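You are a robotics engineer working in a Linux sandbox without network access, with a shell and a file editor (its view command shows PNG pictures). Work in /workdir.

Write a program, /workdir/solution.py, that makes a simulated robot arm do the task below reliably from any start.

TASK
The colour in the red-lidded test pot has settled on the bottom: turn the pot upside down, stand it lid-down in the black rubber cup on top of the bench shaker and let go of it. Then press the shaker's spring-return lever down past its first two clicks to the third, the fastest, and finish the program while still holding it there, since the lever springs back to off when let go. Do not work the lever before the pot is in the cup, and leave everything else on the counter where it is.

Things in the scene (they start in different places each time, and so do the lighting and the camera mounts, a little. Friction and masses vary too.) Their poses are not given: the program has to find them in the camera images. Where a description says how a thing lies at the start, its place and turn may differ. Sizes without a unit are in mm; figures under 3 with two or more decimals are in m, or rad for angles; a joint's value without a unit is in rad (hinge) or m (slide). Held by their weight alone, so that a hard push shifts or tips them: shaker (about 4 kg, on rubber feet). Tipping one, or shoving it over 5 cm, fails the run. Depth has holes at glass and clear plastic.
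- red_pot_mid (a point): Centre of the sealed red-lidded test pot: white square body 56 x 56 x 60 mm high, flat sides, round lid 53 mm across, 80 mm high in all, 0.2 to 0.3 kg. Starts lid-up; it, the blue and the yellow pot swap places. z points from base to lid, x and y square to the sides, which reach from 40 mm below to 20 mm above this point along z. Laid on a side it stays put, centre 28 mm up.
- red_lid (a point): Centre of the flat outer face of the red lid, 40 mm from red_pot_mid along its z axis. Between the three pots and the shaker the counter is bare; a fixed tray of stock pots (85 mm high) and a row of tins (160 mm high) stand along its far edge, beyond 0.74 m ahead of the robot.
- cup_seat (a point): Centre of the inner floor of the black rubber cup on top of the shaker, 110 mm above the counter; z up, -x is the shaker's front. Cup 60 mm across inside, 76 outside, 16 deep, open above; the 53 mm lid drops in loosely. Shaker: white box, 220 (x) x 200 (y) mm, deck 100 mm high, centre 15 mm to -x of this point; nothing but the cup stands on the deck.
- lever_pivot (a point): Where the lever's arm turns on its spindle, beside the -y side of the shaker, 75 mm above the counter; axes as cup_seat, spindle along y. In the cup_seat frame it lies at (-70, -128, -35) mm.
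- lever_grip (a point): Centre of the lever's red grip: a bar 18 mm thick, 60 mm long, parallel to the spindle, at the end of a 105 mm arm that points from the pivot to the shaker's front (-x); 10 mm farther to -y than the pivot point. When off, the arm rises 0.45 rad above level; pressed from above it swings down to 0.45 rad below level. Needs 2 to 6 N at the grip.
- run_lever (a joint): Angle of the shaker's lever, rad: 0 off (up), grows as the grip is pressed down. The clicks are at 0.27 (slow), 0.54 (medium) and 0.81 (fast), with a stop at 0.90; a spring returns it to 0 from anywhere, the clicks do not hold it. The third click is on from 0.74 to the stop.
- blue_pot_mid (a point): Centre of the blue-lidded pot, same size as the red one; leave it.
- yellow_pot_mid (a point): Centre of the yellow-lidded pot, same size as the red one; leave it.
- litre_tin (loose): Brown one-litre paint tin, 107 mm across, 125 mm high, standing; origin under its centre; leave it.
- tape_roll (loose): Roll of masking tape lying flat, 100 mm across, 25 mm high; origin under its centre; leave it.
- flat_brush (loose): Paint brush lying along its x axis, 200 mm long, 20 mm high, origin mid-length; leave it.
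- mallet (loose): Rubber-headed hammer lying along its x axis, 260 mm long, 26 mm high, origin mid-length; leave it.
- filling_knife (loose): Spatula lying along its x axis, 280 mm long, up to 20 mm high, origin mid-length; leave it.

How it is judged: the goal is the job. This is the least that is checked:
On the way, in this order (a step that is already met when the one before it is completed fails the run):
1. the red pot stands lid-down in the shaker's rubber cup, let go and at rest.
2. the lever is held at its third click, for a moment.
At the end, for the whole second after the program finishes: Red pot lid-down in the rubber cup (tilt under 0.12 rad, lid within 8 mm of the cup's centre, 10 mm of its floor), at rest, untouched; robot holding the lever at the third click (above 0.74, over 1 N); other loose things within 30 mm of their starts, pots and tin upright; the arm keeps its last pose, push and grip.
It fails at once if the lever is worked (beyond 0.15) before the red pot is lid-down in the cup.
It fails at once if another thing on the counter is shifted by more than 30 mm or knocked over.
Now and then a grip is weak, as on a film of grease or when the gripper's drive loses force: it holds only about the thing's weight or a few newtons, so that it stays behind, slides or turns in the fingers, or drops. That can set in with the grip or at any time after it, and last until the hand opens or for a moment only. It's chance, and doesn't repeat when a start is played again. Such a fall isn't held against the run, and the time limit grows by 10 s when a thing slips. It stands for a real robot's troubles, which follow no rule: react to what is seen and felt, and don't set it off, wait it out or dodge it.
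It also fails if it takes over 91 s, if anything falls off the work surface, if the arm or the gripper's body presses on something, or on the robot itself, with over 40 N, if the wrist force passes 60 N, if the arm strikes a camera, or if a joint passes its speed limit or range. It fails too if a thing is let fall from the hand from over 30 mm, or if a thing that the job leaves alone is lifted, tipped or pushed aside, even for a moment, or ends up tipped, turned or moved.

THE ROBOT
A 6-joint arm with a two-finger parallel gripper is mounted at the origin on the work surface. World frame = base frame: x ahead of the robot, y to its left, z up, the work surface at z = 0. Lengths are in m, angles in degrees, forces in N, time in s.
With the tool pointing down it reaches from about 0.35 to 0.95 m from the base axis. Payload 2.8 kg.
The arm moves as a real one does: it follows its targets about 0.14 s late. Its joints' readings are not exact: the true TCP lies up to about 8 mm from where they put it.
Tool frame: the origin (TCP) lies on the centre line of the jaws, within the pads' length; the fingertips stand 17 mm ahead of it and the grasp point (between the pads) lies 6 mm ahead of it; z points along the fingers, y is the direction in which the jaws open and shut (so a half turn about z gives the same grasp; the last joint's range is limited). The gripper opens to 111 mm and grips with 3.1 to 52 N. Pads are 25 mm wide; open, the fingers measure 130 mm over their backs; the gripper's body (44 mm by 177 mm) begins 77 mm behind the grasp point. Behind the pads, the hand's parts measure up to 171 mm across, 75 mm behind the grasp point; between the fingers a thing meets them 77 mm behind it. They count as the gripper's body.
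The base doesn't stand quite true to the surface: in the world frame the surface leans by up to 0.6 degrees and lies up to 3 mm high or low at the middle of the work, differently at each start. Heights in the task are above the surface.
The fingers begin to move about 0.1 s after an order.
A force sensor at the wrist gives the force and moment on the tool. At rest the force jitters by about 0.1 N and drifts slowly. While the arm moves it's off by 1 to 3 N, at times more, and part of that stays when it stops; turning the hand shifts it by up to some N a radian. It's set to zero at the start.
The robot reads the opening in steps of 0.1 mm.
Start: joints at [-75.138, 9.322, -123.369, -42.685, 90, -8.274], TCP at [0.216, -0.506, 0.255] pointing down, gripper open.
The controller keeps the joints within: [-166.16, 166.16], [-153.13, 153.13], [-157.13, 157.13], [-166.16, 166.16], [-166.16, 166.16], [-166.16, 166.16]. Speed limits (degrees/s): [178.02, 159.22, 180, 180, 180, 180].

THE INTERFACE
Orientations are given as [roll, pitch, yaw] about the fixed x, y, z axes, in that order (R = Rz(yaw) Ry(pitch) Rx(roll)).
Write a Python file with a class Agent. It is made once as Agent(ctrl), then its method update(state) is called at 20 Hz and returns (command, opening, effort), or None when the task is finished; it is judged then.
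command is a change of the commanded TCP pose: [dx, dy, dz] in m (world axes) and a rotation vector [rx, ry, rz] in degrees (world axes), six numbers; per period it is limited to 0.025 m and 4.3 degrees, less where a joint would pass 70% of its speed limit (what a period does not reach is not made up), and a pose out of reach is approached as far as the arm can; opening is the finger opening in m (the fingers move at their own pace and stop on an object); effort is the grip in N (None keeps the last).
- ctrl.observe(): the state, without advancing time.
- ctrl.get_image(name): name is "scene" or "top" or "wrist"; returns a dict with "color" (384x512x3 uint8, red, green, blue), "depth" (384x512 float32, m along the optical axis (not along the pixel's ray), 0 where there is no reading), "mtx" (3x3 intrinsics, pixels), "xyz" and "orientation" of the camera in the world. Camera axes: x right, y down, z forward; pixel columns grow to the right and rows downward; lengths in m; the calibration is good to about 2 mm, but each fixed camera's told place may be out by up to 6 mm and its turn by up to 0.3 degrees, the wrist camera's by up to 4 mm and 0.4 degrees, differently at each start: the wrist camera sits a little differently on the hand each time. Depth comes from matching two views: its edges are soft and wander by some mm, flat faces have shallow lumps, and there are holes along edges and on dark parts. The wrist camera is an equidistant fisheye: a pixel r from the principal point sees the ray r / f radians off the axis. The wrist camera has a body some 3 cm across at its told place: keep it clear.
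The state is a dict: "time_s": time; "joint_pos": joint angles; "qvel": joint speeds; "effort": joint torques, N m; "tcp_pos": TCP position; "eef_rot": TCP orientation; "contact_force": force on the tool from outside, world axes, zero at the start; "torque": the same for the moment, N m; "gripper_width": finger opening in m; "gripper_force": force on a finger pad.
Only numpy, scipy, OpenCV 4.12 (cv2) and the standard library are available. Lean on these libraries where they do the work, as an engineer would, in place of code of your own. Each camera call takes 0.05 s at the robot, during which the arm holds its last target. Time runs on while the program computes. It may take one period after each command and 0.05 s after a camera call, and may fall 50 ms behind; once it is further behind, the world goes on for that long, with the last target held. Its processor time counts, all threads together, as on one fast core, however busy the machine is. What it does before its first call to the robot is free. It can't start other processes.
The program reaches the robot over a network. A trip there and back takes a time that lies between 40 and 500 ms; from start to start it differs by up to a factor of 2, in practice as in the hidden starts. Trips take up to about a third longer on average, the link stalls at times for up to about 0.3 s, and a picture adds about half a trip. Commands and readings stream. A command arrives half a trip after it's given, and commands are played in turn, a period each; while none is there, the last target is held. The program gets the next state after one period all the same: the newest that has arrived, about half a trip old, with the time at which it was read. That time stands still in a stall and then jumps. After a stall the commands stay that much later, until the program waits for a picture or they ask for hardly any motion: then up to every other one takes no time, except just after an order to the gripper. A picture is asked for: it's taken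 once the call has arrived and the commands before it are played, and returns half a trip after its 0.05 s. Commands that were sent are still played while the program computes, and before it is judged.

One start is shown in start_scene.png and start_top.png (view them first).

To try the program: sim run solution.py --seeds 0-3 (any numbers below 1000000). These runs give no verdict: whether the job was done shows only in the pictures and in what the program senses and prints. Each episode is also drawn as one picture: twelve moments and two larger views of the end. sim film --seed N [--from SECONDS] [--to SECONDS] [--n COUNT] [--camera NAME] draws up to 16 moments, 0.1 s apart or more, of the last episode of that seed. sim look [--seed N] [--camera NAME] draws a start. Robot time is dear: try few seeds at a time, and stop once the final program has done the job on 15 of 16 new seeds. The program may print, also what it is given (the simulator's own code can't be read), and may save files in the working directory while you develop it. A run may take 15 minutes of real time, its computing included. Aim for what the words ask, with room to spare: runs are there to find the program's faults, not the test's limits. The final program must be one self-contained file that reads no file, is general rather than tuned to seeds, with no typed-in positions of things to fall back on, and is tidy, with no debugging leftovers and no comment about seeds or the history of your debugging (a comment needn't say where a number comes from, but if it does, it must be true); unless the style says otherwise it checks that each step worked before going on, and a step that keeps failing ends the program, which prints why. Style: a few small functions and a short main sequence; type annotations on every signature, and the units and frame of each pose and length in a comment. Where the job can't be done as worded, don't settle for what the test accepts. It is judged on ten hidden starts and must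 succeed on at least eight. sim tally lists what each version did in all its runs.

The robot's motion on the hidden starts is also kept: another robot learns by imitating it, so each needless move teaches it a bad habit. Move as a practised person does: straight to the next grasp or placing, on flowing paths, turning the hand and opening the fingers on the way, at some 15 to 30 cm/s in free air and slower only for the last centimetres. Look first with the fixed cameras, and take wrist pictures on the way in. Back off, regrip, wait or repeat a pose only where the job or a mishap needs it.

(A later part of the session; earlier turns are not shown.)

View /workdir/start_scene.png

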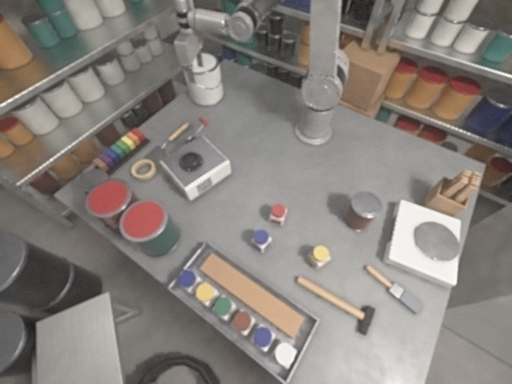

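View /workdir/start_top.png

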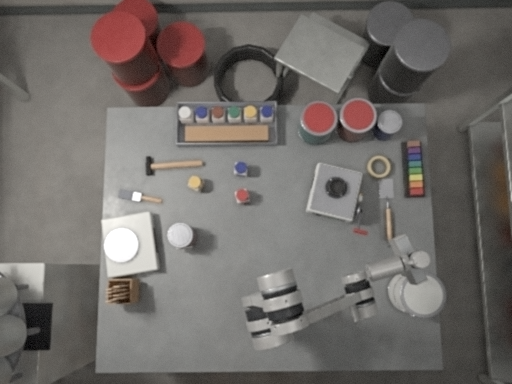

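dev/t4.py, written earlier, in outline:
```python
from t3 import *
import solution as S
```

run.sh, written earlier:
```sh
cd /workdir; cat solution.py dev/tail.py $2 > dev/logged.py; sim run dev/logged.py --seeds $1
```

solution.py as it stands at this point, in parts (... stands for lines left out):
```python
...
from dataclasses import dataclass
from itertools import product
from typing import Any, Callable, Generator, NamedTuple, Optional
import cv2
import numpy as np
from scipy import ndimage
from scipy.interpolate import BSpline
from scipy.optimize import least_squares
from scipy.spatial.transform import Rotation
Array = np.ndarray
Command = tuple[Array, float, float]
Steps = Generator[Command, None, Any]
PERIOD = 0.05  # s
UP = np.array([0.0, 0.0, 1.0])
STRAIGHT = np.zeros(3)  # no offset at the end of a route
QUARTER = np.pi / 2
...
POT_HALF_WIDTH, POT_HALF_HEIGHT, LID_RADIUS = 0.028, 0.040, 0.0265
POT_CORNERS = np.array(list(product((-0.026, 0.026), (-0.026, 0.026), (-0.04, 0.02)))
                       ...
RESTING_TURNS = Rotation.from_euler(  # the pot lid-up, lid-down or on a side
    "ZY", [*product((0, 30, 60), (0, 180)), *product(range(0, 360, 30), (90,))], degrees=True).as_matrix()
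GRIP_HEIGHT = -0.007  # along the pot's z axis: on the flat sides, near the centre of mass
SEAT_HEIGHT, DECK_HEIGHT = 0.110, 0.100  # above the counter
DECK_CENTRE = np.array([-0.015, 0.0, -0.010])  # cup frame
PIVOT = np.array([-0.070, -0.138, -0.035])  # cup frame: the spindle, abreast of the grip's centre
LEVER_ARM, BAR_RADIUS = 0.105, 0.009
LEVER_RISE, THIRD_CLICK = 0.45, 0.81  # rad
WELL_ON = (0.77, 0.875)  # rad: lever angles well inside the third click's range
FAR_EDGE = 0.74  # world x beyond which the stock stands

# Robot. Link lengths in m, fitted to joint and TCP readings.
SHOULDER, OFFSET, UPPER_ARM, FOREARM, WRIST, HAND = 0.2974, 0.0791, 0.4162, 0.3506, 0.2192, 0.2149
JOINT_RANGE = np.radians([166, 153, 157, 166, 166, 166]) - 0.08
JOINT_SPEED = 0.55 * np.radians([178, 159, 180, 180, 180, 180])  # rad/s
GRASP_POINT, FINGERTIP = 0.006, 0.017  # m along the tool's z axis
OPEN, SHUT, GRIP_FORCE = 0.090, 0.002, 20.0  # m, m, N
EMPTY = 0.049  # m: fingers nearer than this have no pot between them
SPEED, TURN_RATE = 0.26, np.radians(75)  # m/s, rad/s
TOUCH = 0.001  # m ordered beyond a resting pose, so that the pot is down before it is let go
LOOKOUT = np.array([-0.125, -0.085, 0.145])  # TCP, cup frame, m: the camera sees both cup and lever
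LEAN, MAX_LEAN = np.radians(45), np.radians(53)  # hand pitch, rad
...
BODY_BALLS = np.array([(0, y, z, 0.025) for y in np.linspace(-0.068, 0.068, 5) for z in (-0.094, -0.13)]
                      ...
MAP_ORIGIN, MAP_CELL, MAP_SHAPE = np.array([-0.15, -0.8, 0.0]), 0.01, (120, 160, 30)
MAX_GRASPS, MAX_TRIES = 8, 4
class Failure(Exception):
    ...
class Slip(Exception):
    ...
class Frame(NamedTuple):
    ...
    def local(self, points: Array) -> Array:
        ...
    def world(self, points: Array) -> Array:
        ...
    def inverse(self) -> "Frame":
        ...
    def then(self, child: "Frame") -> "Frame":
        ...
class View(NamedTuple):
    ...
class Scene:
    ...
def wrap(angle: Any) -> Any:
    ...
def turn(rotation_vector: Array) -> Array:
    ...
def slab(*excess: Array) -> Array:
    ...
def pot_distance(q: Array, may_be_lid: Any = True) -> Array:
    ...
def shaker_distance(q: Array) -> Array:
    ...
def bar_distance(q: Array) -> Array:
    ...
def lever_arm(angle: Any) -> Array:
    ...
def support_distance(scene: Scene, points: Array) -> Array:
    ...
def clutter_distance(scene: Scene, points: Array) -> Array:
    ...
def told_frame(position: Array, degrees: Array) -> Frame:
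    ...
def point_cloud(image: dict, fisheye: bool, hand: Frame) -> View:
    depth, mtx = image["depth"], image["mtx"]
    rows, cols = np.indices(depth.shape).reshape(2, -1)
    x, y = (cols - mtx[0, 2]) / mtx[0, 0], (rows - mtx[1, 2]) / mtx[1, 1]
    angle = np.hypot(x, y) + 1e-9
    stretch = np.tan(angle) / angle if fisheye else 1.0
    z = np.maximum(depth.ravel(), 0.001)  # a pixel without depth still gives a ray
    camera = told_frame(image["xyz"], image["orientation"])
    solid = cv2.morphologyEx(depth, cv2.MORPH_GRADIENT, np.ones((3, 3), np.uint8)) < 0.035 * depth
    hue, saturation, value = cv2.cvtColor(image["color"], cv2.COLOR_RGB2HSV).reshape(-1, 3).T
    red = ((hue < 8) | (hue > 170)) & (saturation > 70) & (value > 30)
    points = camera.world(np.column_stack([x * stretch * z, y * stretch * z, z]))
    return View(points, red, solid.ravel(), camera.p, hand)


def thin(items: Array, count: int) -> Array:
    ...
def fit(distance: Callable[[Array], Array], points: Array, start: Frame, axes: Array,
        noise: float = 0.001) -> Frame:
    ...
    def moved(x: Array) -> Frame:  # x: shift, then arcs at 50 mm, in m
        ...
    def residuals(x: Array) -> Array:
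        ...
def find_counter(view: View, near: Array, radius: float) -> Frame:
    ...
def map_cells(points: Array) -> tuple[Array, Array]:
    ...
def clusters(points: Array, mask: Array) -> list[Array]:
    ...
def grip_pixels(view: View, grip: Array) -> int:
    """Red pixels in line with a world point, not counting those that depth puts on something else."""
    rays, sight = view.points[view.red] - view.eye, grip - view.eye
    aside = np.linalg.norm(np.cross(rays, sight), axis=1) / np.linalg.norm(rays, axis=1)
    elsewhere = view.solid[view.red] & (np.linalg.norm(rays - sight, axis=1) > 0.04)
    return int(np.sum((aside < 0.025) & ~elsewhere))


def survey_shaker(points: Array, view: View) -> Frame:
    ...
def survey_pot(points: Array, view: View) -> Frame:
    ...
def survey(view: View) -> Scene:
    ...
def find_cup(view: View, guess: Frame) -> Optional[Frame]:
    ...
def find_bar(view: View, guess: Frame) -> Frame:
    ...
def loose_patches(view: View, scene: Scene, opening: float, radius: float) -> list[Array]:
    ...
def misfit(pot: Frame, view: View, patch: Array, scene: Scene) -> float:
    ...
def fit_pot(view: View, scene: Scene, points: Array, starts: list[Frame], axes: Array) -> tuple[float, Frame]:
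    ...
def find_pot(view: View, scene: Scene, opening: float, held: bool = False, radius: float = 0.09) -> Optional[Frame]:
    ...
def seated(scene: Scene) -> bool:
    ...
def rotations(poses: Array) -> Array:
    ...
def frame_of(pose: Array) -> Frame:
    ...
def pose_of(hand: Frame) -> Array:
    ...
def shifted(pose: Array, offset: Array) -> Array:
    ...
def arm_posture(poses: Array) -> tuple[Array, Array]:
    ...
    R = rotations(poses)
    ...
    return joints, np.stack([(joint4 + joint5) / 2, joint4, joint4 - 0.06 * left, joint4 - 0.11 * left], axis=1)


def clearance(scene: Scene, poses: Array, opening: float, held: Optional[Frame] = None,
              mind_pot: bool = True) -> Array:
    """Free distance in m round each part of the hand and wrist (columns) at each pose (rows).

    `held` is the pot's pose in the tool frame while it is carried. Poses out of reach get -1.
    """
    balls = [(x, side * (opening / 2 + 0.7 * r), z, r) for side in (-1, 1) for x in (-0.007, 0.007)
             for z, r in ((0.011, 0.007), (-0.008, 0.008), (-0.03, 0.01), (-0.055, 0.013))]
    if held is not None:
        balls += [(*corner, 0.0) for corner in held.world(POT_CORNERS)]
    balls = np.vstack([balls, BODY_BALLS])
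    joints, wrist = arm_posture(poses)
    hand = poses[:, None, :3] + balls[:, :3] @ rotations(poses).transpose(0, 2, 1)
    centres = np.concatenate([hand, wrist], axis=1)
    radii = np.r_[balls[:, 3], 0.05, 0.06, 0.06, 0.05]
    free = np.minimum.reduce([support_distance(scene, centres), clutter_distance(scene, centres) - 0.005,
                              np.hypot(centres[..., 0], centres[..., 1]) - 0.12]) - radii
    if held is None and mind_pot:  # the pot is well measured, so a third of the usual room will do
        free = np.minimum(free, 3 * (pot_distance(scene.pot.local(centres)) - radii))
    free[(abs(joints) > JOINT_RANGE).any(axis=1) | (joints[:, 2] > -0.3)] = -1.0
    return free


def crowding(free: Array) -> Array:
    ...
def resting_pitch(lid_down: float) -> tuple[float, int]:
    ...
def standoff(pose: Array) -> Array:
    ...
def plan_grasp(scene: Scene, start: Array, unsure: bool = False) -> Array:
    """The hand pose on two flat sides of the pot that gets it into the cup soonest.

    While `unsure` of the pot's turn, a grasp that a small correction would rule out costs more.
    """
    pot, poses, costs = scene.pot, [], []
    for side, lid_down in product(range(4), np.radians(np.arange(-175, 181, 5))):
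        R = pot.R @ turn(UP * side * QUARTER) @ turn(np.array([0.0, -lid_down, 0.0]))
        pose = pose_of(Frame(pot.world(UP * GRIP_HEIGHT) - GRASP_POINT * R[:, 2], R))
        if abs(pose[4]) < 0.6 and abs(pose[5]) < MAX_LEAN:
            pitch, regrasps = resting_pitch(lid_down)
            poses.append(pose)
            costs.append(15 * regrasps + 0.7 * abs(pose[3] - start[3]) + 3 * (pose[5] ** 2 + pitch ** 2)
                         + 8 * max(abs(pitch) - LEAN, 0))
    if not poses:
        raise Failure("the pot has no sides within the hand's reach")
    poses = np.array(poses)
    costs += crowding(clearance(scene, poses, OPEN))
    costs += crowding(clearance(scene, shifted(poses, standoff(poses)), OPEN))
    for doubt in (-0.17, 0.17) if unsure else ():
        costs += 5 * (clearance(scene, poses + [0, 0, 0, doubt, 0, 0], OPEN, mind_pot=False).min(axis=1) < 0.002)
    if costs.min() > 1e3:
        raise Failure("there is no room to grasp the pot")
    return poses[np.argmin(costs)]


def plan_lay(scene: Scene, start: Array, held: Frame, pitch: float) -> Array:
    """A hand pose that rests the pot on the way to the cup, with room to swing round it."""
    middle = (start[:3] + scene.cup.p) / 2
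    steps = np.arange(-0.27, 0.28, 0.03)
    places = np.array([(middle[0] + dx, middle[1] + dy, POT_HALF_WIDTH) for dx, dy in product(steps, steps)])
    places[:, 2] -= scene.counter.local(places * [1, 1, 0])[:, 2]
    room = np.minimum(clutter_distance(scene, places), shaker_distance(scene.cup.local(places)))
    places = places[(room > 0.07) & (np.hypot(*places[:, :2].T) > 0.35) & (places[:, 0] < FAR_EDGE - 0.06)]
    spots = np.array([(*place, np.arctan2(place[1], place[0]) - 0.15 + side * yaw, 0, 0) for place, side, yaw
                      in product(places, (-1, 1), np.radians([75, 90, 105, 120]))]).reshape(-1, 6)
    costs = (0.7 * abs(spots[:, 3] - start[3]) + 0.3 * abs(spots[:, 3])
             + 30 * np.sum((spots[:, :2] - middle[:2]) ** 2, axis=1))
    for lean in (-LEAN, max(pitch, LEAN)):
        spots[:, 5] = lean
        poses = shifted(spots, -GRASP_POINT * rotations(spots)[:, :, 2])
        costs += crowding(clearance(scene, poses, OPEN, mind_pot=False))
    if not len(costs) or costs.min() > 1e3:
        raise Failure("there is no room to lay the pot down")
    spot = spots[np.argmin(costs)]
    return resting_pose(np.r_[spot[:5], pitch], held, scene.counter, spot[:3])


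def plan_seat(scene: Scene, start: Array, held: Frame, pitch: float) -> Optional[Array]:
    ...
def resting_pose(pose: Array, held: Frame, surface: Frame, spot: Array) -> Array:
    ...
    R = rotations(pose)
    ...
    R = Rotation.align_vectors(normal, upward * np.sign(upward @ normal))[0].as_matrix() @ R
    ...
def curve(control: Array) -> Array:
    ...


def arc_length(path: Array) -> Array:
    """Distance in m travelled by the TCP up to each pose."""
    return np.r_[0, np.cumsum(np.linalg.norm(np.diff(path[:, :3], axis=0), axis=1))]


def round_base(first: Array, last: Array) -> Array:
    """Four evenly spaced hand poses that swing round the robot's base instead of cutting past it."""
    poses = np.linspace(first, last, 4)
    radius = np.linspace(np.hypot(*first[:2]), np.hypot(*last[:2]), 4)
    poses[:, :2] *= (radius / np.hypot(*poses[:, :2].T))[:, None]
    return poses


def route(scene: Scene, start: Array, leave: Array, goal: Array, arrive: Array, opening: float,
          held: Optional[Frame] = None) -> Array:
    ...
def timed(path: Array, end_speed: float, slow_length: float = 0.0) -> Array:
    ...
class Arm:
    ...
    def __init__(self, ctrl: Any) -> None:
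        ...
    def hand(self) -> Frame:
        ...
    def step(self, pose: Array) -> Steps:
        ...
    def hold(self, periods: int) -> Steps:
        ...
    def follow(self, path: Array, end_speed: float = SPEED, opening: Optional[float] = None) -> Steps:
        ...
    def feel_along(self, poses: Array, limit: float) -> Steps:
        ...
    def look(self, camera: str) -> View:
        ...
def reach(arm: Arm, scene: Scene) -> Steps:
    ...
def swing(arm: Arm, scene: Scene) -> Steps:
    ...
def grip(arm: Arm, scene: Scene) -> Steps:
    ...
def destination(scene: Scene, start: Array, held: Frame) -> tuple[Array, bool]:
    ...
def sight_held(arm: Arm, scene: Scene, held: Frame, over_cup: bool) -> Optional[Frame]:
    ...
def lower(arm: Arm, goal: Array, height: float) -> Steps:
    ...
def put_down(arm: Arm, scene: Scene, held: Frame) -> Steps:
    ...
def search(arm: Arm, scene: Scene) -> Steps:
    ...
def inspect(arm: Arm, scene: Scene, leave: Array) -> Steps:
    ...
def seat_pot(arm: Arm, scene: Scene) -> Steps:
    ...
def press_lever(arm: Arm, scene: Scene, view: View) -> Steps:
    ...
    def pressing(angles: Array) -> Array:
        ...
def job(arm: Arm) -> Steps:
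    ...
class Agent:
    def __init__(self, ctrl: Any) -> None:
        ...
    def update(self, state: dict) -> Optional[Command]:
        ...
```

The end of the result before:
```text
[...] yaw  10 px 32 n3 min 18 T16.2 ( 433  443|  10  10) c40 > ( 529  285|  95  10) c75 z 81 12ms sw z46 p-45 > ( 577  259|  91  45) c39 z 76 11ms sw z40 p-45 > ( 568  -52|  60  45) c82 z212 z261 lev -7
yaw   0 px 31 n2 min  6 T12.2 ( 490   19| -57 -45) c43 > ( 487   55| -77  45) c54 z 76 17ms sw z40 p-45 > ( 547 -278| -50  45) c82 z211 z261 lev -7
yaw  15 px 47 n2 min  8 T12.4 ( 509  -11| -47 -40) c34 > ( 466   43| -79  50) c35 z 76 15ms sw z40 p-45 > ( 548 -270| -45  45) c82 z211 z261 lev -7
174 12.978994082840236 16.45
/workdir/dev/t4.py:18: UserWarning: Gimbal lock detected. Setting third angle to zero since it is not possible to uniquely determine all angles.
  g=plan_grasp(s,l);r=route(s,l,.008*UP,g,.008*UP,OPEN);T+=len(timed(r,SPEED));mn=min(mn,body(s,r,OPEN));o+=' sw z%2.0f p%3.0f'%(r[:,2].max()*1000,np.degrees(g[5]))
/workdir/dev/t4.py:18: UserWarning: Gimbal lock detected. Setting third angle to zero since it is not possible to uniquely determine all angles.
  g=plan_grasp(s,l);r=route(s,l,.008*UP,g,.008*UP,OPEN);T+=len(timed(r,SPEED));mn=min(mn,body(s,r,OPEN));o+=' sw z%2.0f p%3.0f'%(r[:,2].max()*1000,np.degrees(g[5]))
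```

```bash
cd /workdir && python3 - <<'E'
s=open('solution.py').read()
def rep(a,b):
    global s
    assert s.count(a)==1,(s.count(a),a); s=s.replace(a,b)
def swap(a,b,new):
    global s
    i=s.index(a); j=s.index(b,i); s=s[:i]+new+s[j:]
rep("166, 166]) - 0.08","166, 166]) - 0.04  # rad, either way")
rep('''    free[(abs(joints) > JOINT_RANGE).any(axis=1) | (joints[:, 2] > -0.3)] = -1.0
    return free
''','''    travel = np.minimum((JOINT_RANGE - abs(joints)).min(axis=1), -0.3 - joints[:, 2])  # elbow stays bent
    return np.column_stack([free, 0.2 * travel])
''')
rep('''    `held` is the pot's pose in the tool frame while it is carried. Poses out of reach get -1.''',
'''    The last column is the joints' remaining travel, at 0.2 m a radian. `held` is the pot's pose
    in the tool frame while it is carried.''')
rep("(np.linalg.norm(rays - sight, axis=1) > 0.04)","(np.linalg.norm(rays - sight, axis=1) > 0.04) & (view.points[view.red, 2] > 0.04)")
rep('those that depth puts on something else','those that depth puts on another thing')
rep('''        pose = pose_of(Frame(pot.world(UP * GRIP_HEIGHT) - GRASP_POINT * R[:, 2], R))
        if abs(pose[4]) < 0.6 and abs(pose[5]) < MAX_LEAN:
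''','''        if abs(R[2, 1]) < 0.55 and np.arctan2(abs(R[2, 0]), -R[2, 2]) < MAX_LEAN:
            pose = pose_of(Frame(pot.world(UP * GRIP_HEIGHT) - GRASP_POINT * R[:, 2], R))
''')
rep("for lean in (-LEAN, max(pitch, LEAN)):","for lean in (-LEAN, 0.0, max(pitch, LEAN)):")
swap('def round_base','def timed','''def round_base(first: Array, last: Array, bow: float) -> Array:
    """Four hand poses that swing round the robot's base, the inner two `bow` m farther out."""
    poses = np.linspace(first, last, 4)
    radius = np.linspace(np.hypot(*first[:2]), np.hypot(*last[:2]), 4) + [0, bow, bow, 0]
    poses[:, :2] *= (radius / np.hypot(*poses[:, :2].T))[:, None]
    return poses


def route(scene: Scene, start: Array, leave: Array, goal: Array, arrive: Array, opening: float,
          held: Optional[Frame] = None) -> Array:
    """The most direct clear curve between two hand poses; `leave` and `arrive` are world offsets in m."""
    best, least = None, np.inf
    for lift, bow in sorted(product(np.arange(0.0, 0.28, 0.02), (0.0, 0.04, 0.09)), key=sum):
        middle = round_base(shifted(start, leave), shifted(goal, arrive), bow)
        middle[:, 2] = np.maximum(middle[:, 2], middle[:, 2].min() + lift)
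        path = curve(np.vstack([start, middle, goal]))
        free, travelled = clearance(scene, path[::2], opening, held), arc_length(path)[::2, None]
        # Near its ends a path need not have much more room than the ends themselves.
        wanted = np.minimum(free[0] + 0.15 * travelled, free[-1] + 0.15 * (travelled[-1] - travelled)) - 0.006
        shortfall = np.max(np.minimum(wanted, 0.025) - free)
        cost = max(shortfall, 0) + 0.1 * (lift + bow)
        if cost < least and np.all(free > np.minimum(wanted, 0.003)):
            best, least = path, cost
        if least <= 0.1 * (lift + bow):
            break
    if best is None:
        raise Failure("there is no clear path for the hand")
    return best


''')
open('solution.py','w').write(s)
E
sed -i 's/\[:,-18:\]/[:,-19:-1]/' dev/t4.py; python3 dev/t4.py | cut -c1-150; python3 dev/t4.py all
```

```text
yaw   0 px 18 n2 min 22 T12.3 ( 493   67|-109 -45) c22 > ( 481  156|-111  45) c26 z 75 67ms sw z40 p-45 > ( 589 -124| -70  45) c79 z211 z261 lev -7
yaw   9 px 42 n2 min 32 T13.7 ( 626  308|-111 -45) c38 > ( 512  232| -89  45) c32 z 76 71ms sw z40 p-45 > ( 520 -153| -61  45) c82 z211 z261 lev -6
yaw  -8 px 30 n2 min 21 T12.4 ( 669   96| -64 -45) c21 > ( 641   27| -81  45) c33 z 75 81ms sw z40 p-45 > ( 556 -290| -58  45) c82 z211 z261 lev -7
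yaw -26 px 33 n2 min 30 T12.8 ( 630  239| -76 -45) c30 > ( 618   57| -79  45) c44 z 76 94ms sw z40 p-45 > ( 549 -254| -66  45) c82 z211 z261 lev -7
yaw -12 px 37 n2 min 24 T12.7 ( 532  210| -79 -45) c24 > ( 508   78| -75  45) c27 z 76 110ms sw z40 p-45 > ( 609 -242| -52  45) c49 z211 z261 lev -6
yaw -37 px 37 n2 min 27 T13.6 ( 437  352| 101 -50) c63 > ( 518  224|  90  40) c69 z 75 92ms sw z40 p-45 > ( 542 -316|  43  45) c82 z211 z261 lev -7
yaw  20 px 21 n2 min 24 T12.2 ( 482   61| -81 -45) c28 > ( 446  168| -93  45) c24 z 77 80ms sw z40 p-45 > ( 592  -93| -60  45) c63 z211 z261 lev -7
yaw -10 px 53 n2 min 29 T13.6 ( 443  402| 150 -45) c76 > ( 535  104| 108  45) c29 z 76 96ms sw z40 p-45 > ( 566 -244|  70  45) c82 z212 z261 lev -7
yaw -19 px 29 n2 min 17 T13.6 ( 571  340|  52 -40) c17 > ( 557  257|  91  50) c44 z 75 78ms sw z40 p-45 > ( 546 -178|  51  45) c82 z211 z261 lev -7
yaw  11 px 30 n2 min 40 T13.4 ( 596  318| -95 -45) c40 > ( 544  260| -88  45) c41 z 76 79ms sw z40 p-45 > ( 555 -108| -59  45) c82 z211 z261 lev -6
yaw -21 px 12 n2 min 21 T12.1 ( 435   89|-102 -45) c47 > ( 498   21| -82  45) c32 z 76 109ms sw z40 p-45 > ( 503 -297| -61  45) c82 z211 z261 lev -6
yaw -35 px 29 n2 min 32 T12.7 ( 546  205| -88 -45) c45 > ( 608  -27| -86  45) c32 z114 104ms sw z40 p-45 > ( 551 -329| -65  45) c82 z211 z261 lev -7
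yaw   2 px 27 n2 min 18 T13.2 ( 439  273| 163 -40) c61 > ( 569  196| 131  50) c37 z 77 91ms sw z40 p-45 > ( 575 -234|  92  45) c82 z211 z261 lev -7
yaw -11 px 35 n2 min 25 T12.1 ( 476   48| -90 -45) c25 > ( 468  150| -96  45) c29 z 75 80ms sw z40 p-45 > ( 580 -177| -71  45) c81 z211 z261 lev -7
yaw  32 px 41 n2 min 35 T13.1 ( 626  203| -86 -45) c46 > ( 613  199| -66  45) c36 z 75 95ms sw z40 p-45 > ( 606 -114| -48  45) c37 z211 z261 lev -6
yaw  36 px 40 n2 min 26 T13.2 ( 514  209|-104 -40) c26 > ( 499  115|-101  50) c44 z 75 95ms sw z40 p-45 > ( 606 -167| -54  45) c51 z211 z261 lev -7
yaw  10 px 32 n3 min 18 T16.3 ( 434  444|  25  25) c46 > ( 529  287|  95  25) c57 z 80 66ms sw z46 p-45 > ( 578  260|  91  45) c39 z 76 18ms sw z40 p-
yaw   3 px 47 n2 min 25 T12.2 ( 516  -35|-124 -45) c53 > ( 515   11|-128  45) c25 z 75 105ms sw z40 p-45 > ( 571 -253| -87  45) c82 z211 z261 lev -7
yaw -20 px  7 n2 min 14 T11.8 ( 611  -25| -91 -45) c14 > ( 619   64| -78  45) c22 z 74 64ms sw z40 p-45 > ( 571 -216| -60  45) c75 z211 z261 lev -6
yaw   0 px 31 n2 min 30 T12.1 ( 494   20|-102 -45) c37 > ( 490   25|-111  45) c31 z 76 100ms sw z40 p-45 > ( 546 -279| -70  45) c82 z211 z261 lev -7
yaw  -6 px 24 n2 min 14 T12.6 ( 584  148| -93 -45) c14 > ( 620   80| -91  45) c41 z 74 82ms sw z40 p-45 > ( 538 -238| -66  45) c82 z211 z261 lev -6
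yaw   5 px 34 n2 min 29 T12.8 ( 556  159|-108 -45) c50 > ( 492   56|-107  45) c35 z 76 104ms sw z40 p-45 > ( 608 -236| -65  45) c55 z211 z261 lev -7
yaw  15 px 47 n2 min 14 T12.1 ( 512  -10| -92 -40) c14 > ( 498   44| -94  50) c35 z 76 102ms sw z40 p-45 > ( 547 -271| -55  45) c82 z211 z261 lev -7
yaw  15 px 54 n2 min 16 T14.3 ( 500  373|-113 -40) c44 > ( 538   -5|-129  50) c40 z 94 74ms sw z40 p-45 > ( 633 -271| -85  45) c62 z211 z261 lev -6
yaw  11 px 42 n2 min 32 T14.2 ( 629  296|-120 -45) c32 > ( 561  259|-104  45) c34 z 76 77ms sw z40 p-45 > ( 553 -266| -69  45) c82 z211 z261 lev -6
yaw  -9 px  0 n2 min 31 T12.2 ( 637   40|-108 -45) c37 > ( 631  161|-100  45) c31 z 75 63ms sw z40 p-45 > ( 566 -147| -69  45) c82 z211 z261 lev -6
yaw -19 px 32 n2 min 45 T12.8 ( 567  229| -98 -45) c48 > ( 604   45| -95  45) c45 z 77 114ms sw z40 p-45 > ( 523 -268| -69  45) c82 z211 z261 lev -7
yaw -34 px 24 n2 min 22 T12.4 ( 651   39|-139 -45) c25 > ( 580  -14|-130  45) c22 z 74 85ms sw z40 p-45 > ( 565 -315| -94  45) c82 z211 z261 lev -7
yaw  -2 px 57 n2 min 25 T14.4 ( 515  465| -74 -45) c32 > ( 515  289| -85  45) c32 z 76 105ms sw z40 p-45 > ( 578 -255| -52  45) c66 z211 z261 lev -7
29 12.984482758620688 16.3
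yaw  20 px 21 n3 min 24 T14.2 ( 482   57| -36  -5) c29 > ( 446  194| -75  -5) c82 z 81 21ms sw z47 p-45 > ( 427  177| -76  45) c27 z 76 20ms sw z40 p-45 > ( 593  -93| -50  45) c43 z211 z261 lev -7
yaw  20 px 21 n3 min 22 T14.3 ( 483   57|-111  -5) c24 > ( 476  164|-110  -5) c46 z 81 22ms sw z47 p-45 > ( 475  161|-110  45) c22 z 76 20ms sw z40 p-45 > ( 591  -94| -70  45) c82 z211 z261 lev -7
yaw  20 px 21 n2 min 10 T12.4 ( 483   60| -96 -40) c10 > ( 477  167|-109  50) c22 z 77 22ms sw z40 p-45 > ( 591  -94| -70  45) c82 z211 z261 lev -7
yaw -10 px 53 n3 min 20 T16.4 ( 439  404|  15   5) c35 > ( 532   19|  68   5) c42 z 81 27ms sw z47 p-45 > ( 517   31|  70  45) c29 z 76 18ms sw z40 p-45 > ( 568 -245|  40  45) c64 z212 z261 lev -7
yaw  36 px 40 n2 min  9 T13.1 ( 512  209| -74 -40) c 9 > ( 467  115| -70  50) c29 z 75 28ms sw z40 p-45 > ( 607 -167| -44  45) c32 z211 z261 lev -7
yaw  36 px 40 n2 min  9 T13.0 ( 510  208| -44 -40) c 9 > ( 466  114| -70  50) c29 z 75 27ms sw z40 p-45 > ( 607 -167| -44  45) c32 z211 z261 lev -7
yaw  10 px 32 n3 min 18 T16.3 ( 434  444|  25  25) c46 > ( 529  287|  95  25) c57 z 80 79ms sw z46 p-45 > ( 578  260|  91  45) c39 z 76 18ms sw z40 p-45 > ( 568  -52|  60  45) c82 z212 z261 lev -7
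yaw  10 px 32 n3 min 17 T15.7 ( 432  443|  40  -0) c28 > ( 528  284|  95   0) c88 z 81 19ms sw z47 p-45 > ( 577  259|  91  45) c39 z 76 18ms sw z40 p-45 > ( 568  -52|  60  45) c82 z212 z261 lev -7
yaw  10 px 32 n3 min 17 T15.8 ( 432  443|  55  -0) c20 > ( 528  284|  95  -0) c88 z 81 20ms sw z47 p-45 > ( 577  259|  91  45) c39 z 76 18ms sw z40 p-45 > ( 568  -52|  60  45) c82 z212 z261 lev -7
yaw  10 px 32 n3 min 18 T16.2 ( 433  443|  10  10) c40 > ( 529  285|  95  10) c75 z 81 19ms sw z46 p-45 > ( 577  259|  91  45) c39 z 76 18ms sw z40 p-45 > ( 568  -52|  60  45) c82 z212 z261 lev -7
174 12.94080459770115 16.45
```

```bash
cd /workdir && cat > dev/t5.py <<'E'
from t4 import *
O=[]
for im,st in snaps:
    v=point_cloud(im,False,told_frame(st['tcp_pos'],st['eef_rot']));s=survey(v);C=told_frame(im['xyz'],im['orientation'])
    I=cv2.resize(im['color'][...,::-1],None,fx=3,fy=3,interpolation=0).copy()
    pr=lambda p:(im['mtx']@(C.local(p)/C.local(p)[2]))[:2]*3+1
    g=pr(s.cup.world(PIVOT+lever_arm(0.))).astype(int);c=pr(s.cup.world(UP*.016)).astype(int)
    if grip_pixels(v,s.cup.world(PIVOT+lever_arm(0.)))<20:
        x,y=g//3;h=cv2.cvtColor(im['color'],cv2.COLOR_RGB2HSV)[y-7:y+8,x-7:x+8].reshape(-1,3);print(h[np.argsort(-h[:,1].astype(int))[:16:3]].tolist())
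    cv2.circle(I,g,2,(0,255,0),-1);cv2.circle(I,c,2,(0,255,0),-1);m=(g+c)//2;O.append(I[m[1]-120:m[1]+120,m[0]-110:m[0]+110])
O+= [O[0]*0]*(32-len(O));cv2.imwrite('dev/p.png',np.vstack([np.hstack(O[i:i+8]) for i in range(0,32,8)]))
E
python3 dev/t5.py
```

View /workdir/dev/p.png

```text
[[3, 82, 143], [2, 79, 146], [2, 77, 139], [3, 76, 141], [3, 74, 148], [2, 72, 153]]
[[2, 83, 114], [2, 77, 116], [2, 76, 108], [2, 73, 139], [2, 70, 117], [2, 65, 137]]
[[1, 78, 141], [1, 74, 131], [1, 71, 147], [1, 67, 137], [1, 65, 160], [0, 63, 125]]
[[2, 65, 153], [2, 62, 174], [2, 57, 173], [3, 55, 159], [2, 54, 174], [3, 54, 152]]
```

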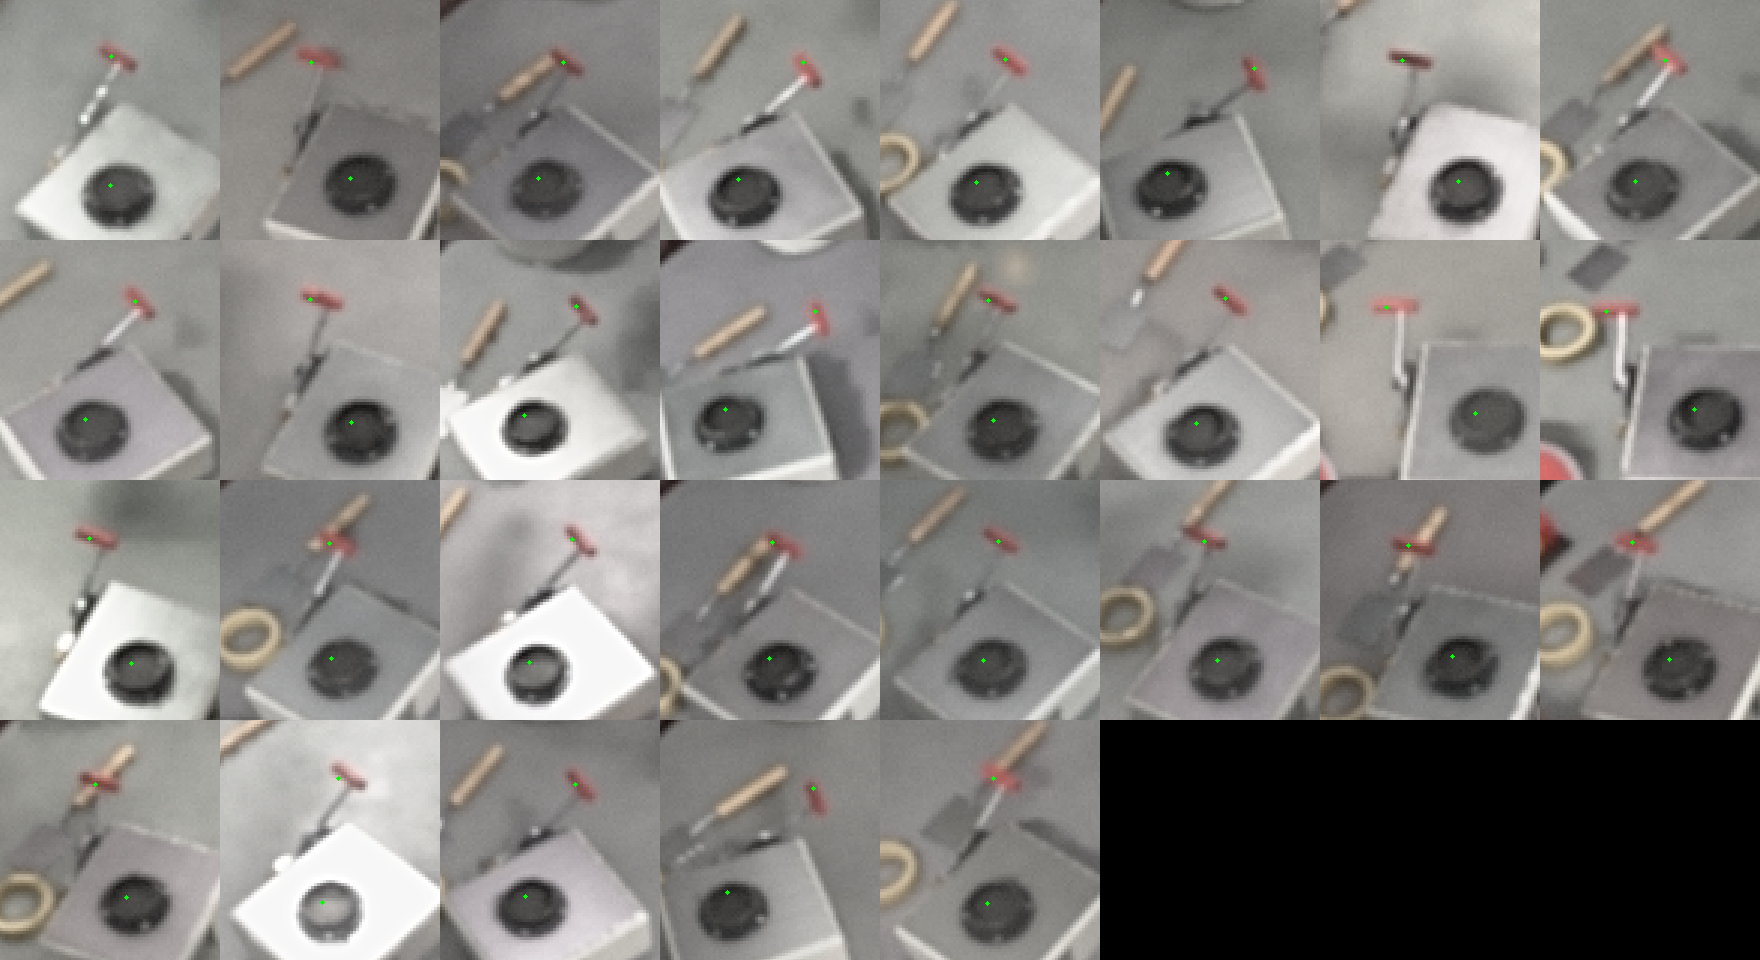

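```bash
cd /workdir && sed -i 's/saturation > 70/saturation > 48/' solution.py && python3 dev/t4.py | cut -c1-30 | paste - - - -; echo "2 38 drop" > dev/faults.txt; bash dev/run.sh 6 dev/fault.py; echo "2 30 drop" > dev/faults.txt; bash dev/run.sh 8 dev/fault.py
```

```text
yaw   0 px 42 n2 min 22 T12.3 	yaw   9 px 61 n2 min 32 T13.7 	yaw  -8 px 52 n2 min 20 T12.4 	yaw -26 px 55 n2 min 30 T12.8 
yaw -12 px 60 n2 min 24 T12.7 	yaw -37 px 56 n2 min 27 T13.6 	yaw  20 px 38 n2 min 24 T12.2 	yaw -10 px 74 n2 min 29 T13.6 
yaw -19 px 53 n2 min 17 T13.5 	yaw  11 px 48 n2 min 40 T13.4 	yaw -21 px 32 n2 min 21 T12.1 	yaw -35 px 46 n2 min 32 T12.7 
yaw   2 px 50 n2 min 18 T13.2 	yaw -11 px 56 n2 min 25 T12.1 	yaw  32 px 67 n2 min 35 T13.1 	yaw  36 px 59 n2 min 26 T13.2 
yaw  10 px 56 n3 min 18 T16.3 	yaw   3 px 59 n2 min 25 T12.2 	yaw -20 px 30 n2 min 14 T11.8 	yaw   0 px 45 n2 min 30 T12.1 
yaw  -6 px 52 n2 min 14 T12.6 	yaw   5 px 55 n2 min 29 T12.8 	yaw  15 px 62 n2 min 14 T12.1 	yaw  15 px 74 n2 min 16 T14.3 
yaw  11 px 56 n2 min 32 T14.2 	yaw  -9 px 20 n2 min 31 T12.2 	yaw -19 px 50 n2 min 45 T12.8 	yaw -34 px 38 n2 min 22 T12.4 
yaw  -2 px 76 n2 min 25 T14.4 	29 12.982758620689653 16.3		
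seed 6: ran (32.81 s, 0.32 s of it while the program computed)
  peaks (forces smoothed over 0.04 s; joint_speed as a share of its limit): {'wrist_N': 12.51, 'joint_speed': 0.55}
  printed:
    FAULT ['2', '38', 'drop']
     0.17 survey (64 ms) pot p=[627.3 292.   39. ] z=[0. 0. 1.] yaw=60.0 cup p=[ 551.3 -262.   110. ] z=[0. 0. 1.] yaw=11.4
     0.17 plan_grasp (11 ms) [629.4 295.7  36.3] [-120.    0.  -45.]
     0.17 route (0 ms) len 1.020 zmax 0.255
     5.00 find_pot (7 ms) p=[624.8 286.4  39.8] z=[0.005 0.005 1.   ] yaw=58.4
     5.00 plan_grasp (7 ms) [627. 290.  37.] [-1.216e+02 -1.000e-01 -4.540e+01]
     5.00 route (0 ms) len 0.113 zmax 0.139
     7.53 destination (19 ms) [559.9 256.7  32.8] [-104.2   -0.3   44.4] False
     7.53 route (4 ms) len 0.105 zmax 0.076
     9.48 find_pot (12 ms) p=[559.  252.3  68. ] z=[-0.25  -0.968  0.038] yaw=59.6
    11.18 plan_grasp (5 ms) [561.3 262.7  32.7] [-104.2   -1.   -45.3]
    11.18 route (0 ms) len 0.022 zmax 0.040
    13.54 destination (3 ms) [ 552.8 -266.   161.2] [-68.6   0.   45. ] True
    13.54 route (7 ms) len 0.647 zmax 0.211
    15.38 fault on [ 0.602 -0.057  0.195 -1.446 -0.007  0.155]
    the pot slipped out of the fingers
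    17.74 find_cup (19 ms) p=[ 530.7 -262.3  108.7] z=[ 0.016 -0.004  1.   ] yaw=11.4
    17.74 find_pot (143 ms) p=[608.6 -99.9  37.6] z=[-0.01   0.006 -1.   ] yaw=173.1
    17.74 plan_grasp (11 ms) [609.1 -97.   49.8] [83.1  0.6 29.8]
    17.74 route (0 ms) len 0.183 zmax 0.291
    20.98 find_pot (8 ms) p=[ 611.  -100.3   39.5] z=[-0.017 -0.002 -1.   ] yaw=174.0
    20.98 plan_grasp (7 ms) [611.5 -97.3  51.7] [84.   1.  30.2]
    20.98 route (0 ms) len 0.114 zmax 0.162
    23.38 destination (2 ms) [ 533.  -259.8  160.9] [61.4  0.9 30.2] True
    23.38 route (11 ms) len 0.313 zmax 0.212
    25.08 find_cup (15 ms) p=[ 534.9 -262.3  109.7] z=[ 0.021 -0.     1.   ] yaw=11.4
    25.08 find_pot (15 ms) p=[ 536.  -261.2  200.2] z=[-0.018 -0.006 -1.   ] yaw=151.8
    26.75 route (0 ms) len 0.262 zmax 0.269
    28.36 find_cup (11 ms) p=[ 535.4 -260.1  108.3] z=[ 0.021 -0.008  1.   ] yaw=11.4
    28.36 find_pot (8 ms) p=[ 534.9 -262.5  148.5] z=[-0.018  0.003 -1.   ] yaw=151.4
    28.36 find_bar (3 ms) p=[ 398.9 -427.3  120.3] z=[ 0.021 -0.008  1.   ] yaw=11.4
    31.14 find_bar (4 ms) p=[ 395.8 -424.8   39.7] z=[ 0.021 -0.008  1.   ] yaw=11.4
    done: the pot is in the cup and the lever is held at 0.81 rad
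    log 3253
seed 6 drawn, picture: /workdir/pics/film_31_6.png
1 run
seed 8: ran (47.68 s, 0.42 s of it while the program computed)
  peaks (forces smoothed over 0.04 s; joint_speed as a share of its limit): {'wrist_N': 13.51, 'joint_speed': 0.55}
  printed:
    FAULT ['2', '30', 'drop']
     0.17 survey (64 ms) pot p=[636.   35.7  37.4] z=[0. 0. 1.] yaw=71.6 cup p=[ 564.3 -143.3  110. ] z=[0. 0. 1.] yaw=-9.4
     0.17 plan_grasp (11 ms) [637.3  39.7  34.6] [-108.4    0.   -45. ]
     0.17 route (0 ms) len 0.778 zmax 0.255
     4.05 find_pot (11 ms) p=[628.6  31.2  35.5] z=[0.004 0.006 1.   ] yaw=76.3
     4.05 plan_grasp (7 ms) [629.6  35.3  32.7] [-1.037e+02 -1.000e-01 -4.540e+01]
     4.05 route (0 ms) len 0.116 zmax 0.137
     6.36 destination (13 ms) [626.7 158.8  27.1] [-84.6  -0.4  44.6] False
     6.36 route (0 ms) len 0.150 zmax 0.072
     8.21 find_pot (16 ms) p=[624.8 154.4  65.6] z=[ 0.092 -0.995  0.024] yaw=78.2
     9.79 plan_grasp (6 ms) [622.5 165.   28. ] [-84.6  -1.3 -45.1]
     9.79 route (0 ms) len 0.022 zmax 0.036
    12.20 destination (5 ms) [ 566.5 -146.9  161.2] [-59.4   0.   45. ] True
    12.20 route (11 ms) len 0.441 zmax 0.211
    13.65 fault on [ 0.601 -0.037  0.192 -1.193 -0.008  0.229]
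    14.50 find_cup (31 ms) p=[ 546.9 -137.6  107. ] z=[0.025 0.004 1.   ] yaw=-9.4
    14.50 find_pot (8 ms) None
    the pot or its place cannot be made out
    14.50 destination (4 ms) [ 551.4 -140.2  158.1] [-39.4  -1.1  46. ] True
    14.50 route (0 ms) len 0.070 zmax 0.243
    the pot slipped out of the fingers
    16.19 find_cup (11 ms) p=[ 546.7 -137.6  105.2] z=[0.017 0.004 1.   ] yaw=-9.4
    16.19 find_pot (135 ms) p=[701.2 -27.4  19.5] z=[-0.997 -0.078  0.006] yaw=116.9
    16.19 plan_grasp (11 ms) [708.2 -26.9  25.5] [4.5 0.8 0.3]
    16.19 route (0 ms) len 0.241 zmax 0.291
    18.13 find_pot (16 ms) p=[699.  -26.7  22.4] z=[-0.993 -0.114  0.002] yaw=-93.6
    18.13 plan_grasp (7 ms) [705.9 -25.8  28.4] [ 6.6 -0.8  0.1]
    18.13 route (0 ms) len 0.117 zmax 0.145
    20.42 destination (11 ms) [627.8 135.2  28.7] [78.   0.5  0.4] False
    20.42 route (4 ms) len 0.204 zmax 0.071
    21.97 find_pot (15 ms) p=[626.  127.1  63.9] z=[-0.225 -0.974  0.022] yaw=-129.1
    23.53 plan_grasp (5 ms) [629.7 135.9  27.9] [-102.    -0.4  -45.6]
    23.53 route (4 ms) len 0.099 zmax 0.076
    the fingers get no firm hold of the pot
    33.48 find_cup (0 ms) None
    33.48 find_pot (27 ms) p=[623.5 121.1  22.1] z=[-0.483 -0.875  0.003] yaw=159.1
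    33.48 plan_grasp (7 ms) [629.  130.9  26.3] [-118.9   -1.1  -45.2]
    33.48 route (4 ms) len 0.160 zmax 0.280
    35.05 find_pot (11 ms) p=[624.8 119.4  23.6] z=[-0.457 -0.89   0.007] yaw=-95.4
    35.05 plan_grasp (7 ms) [629.9 129.4  27.7] [-117.2    0.2  -45.4]
    35.05 route (0 ms) len 0.110 zmax 0.129
    37.27 destination (4 ms) [ 548.3 -141.6  156.4] [-79.4  -1.   45. ] True
    37.27 route (8 ms) len 0.409 zmax 0.206
    39.62 find_cup (19 ms) p=[ 547.6 -136.9  106.2] z=[0.024 0.002 1.   ] yaw=-9.4
    39.62 find_pot (15 ms) p=[ 545.6 -136.5  194.1] z=[-0.021 -0.007 -1.   ] yaw=100.5
    41.41 route (1 ms) len 0.233 zmax 0.258
    43.32 find_cup (16 ms) p=[ 547.9 -138.2  103.8] z=[0.016 0.004 1.   ] yaw=-9.4
    43.32 find_pot (7 ms) p=[ 548.  -138.8  143.9] z=[-0.017 -0.002 -1.   ] yaw=98.5
    43.32 find_bar (4 ms) p=[ 357.5 -234.7  117.5] z=[0.016 0.004 1.   ] yaw=-9.4
    46.10 find_bar (3 ms) p=[ 354.4 -233.3   38.2] z=[0.016 0.004 1.   ] yaw=-9.4
    done: the pot is in the cup and the lever is held at 0.80 rad
    log 66875
seed 8 drawn, picture: /workdir/pics/film_32_8.png
1 run
```

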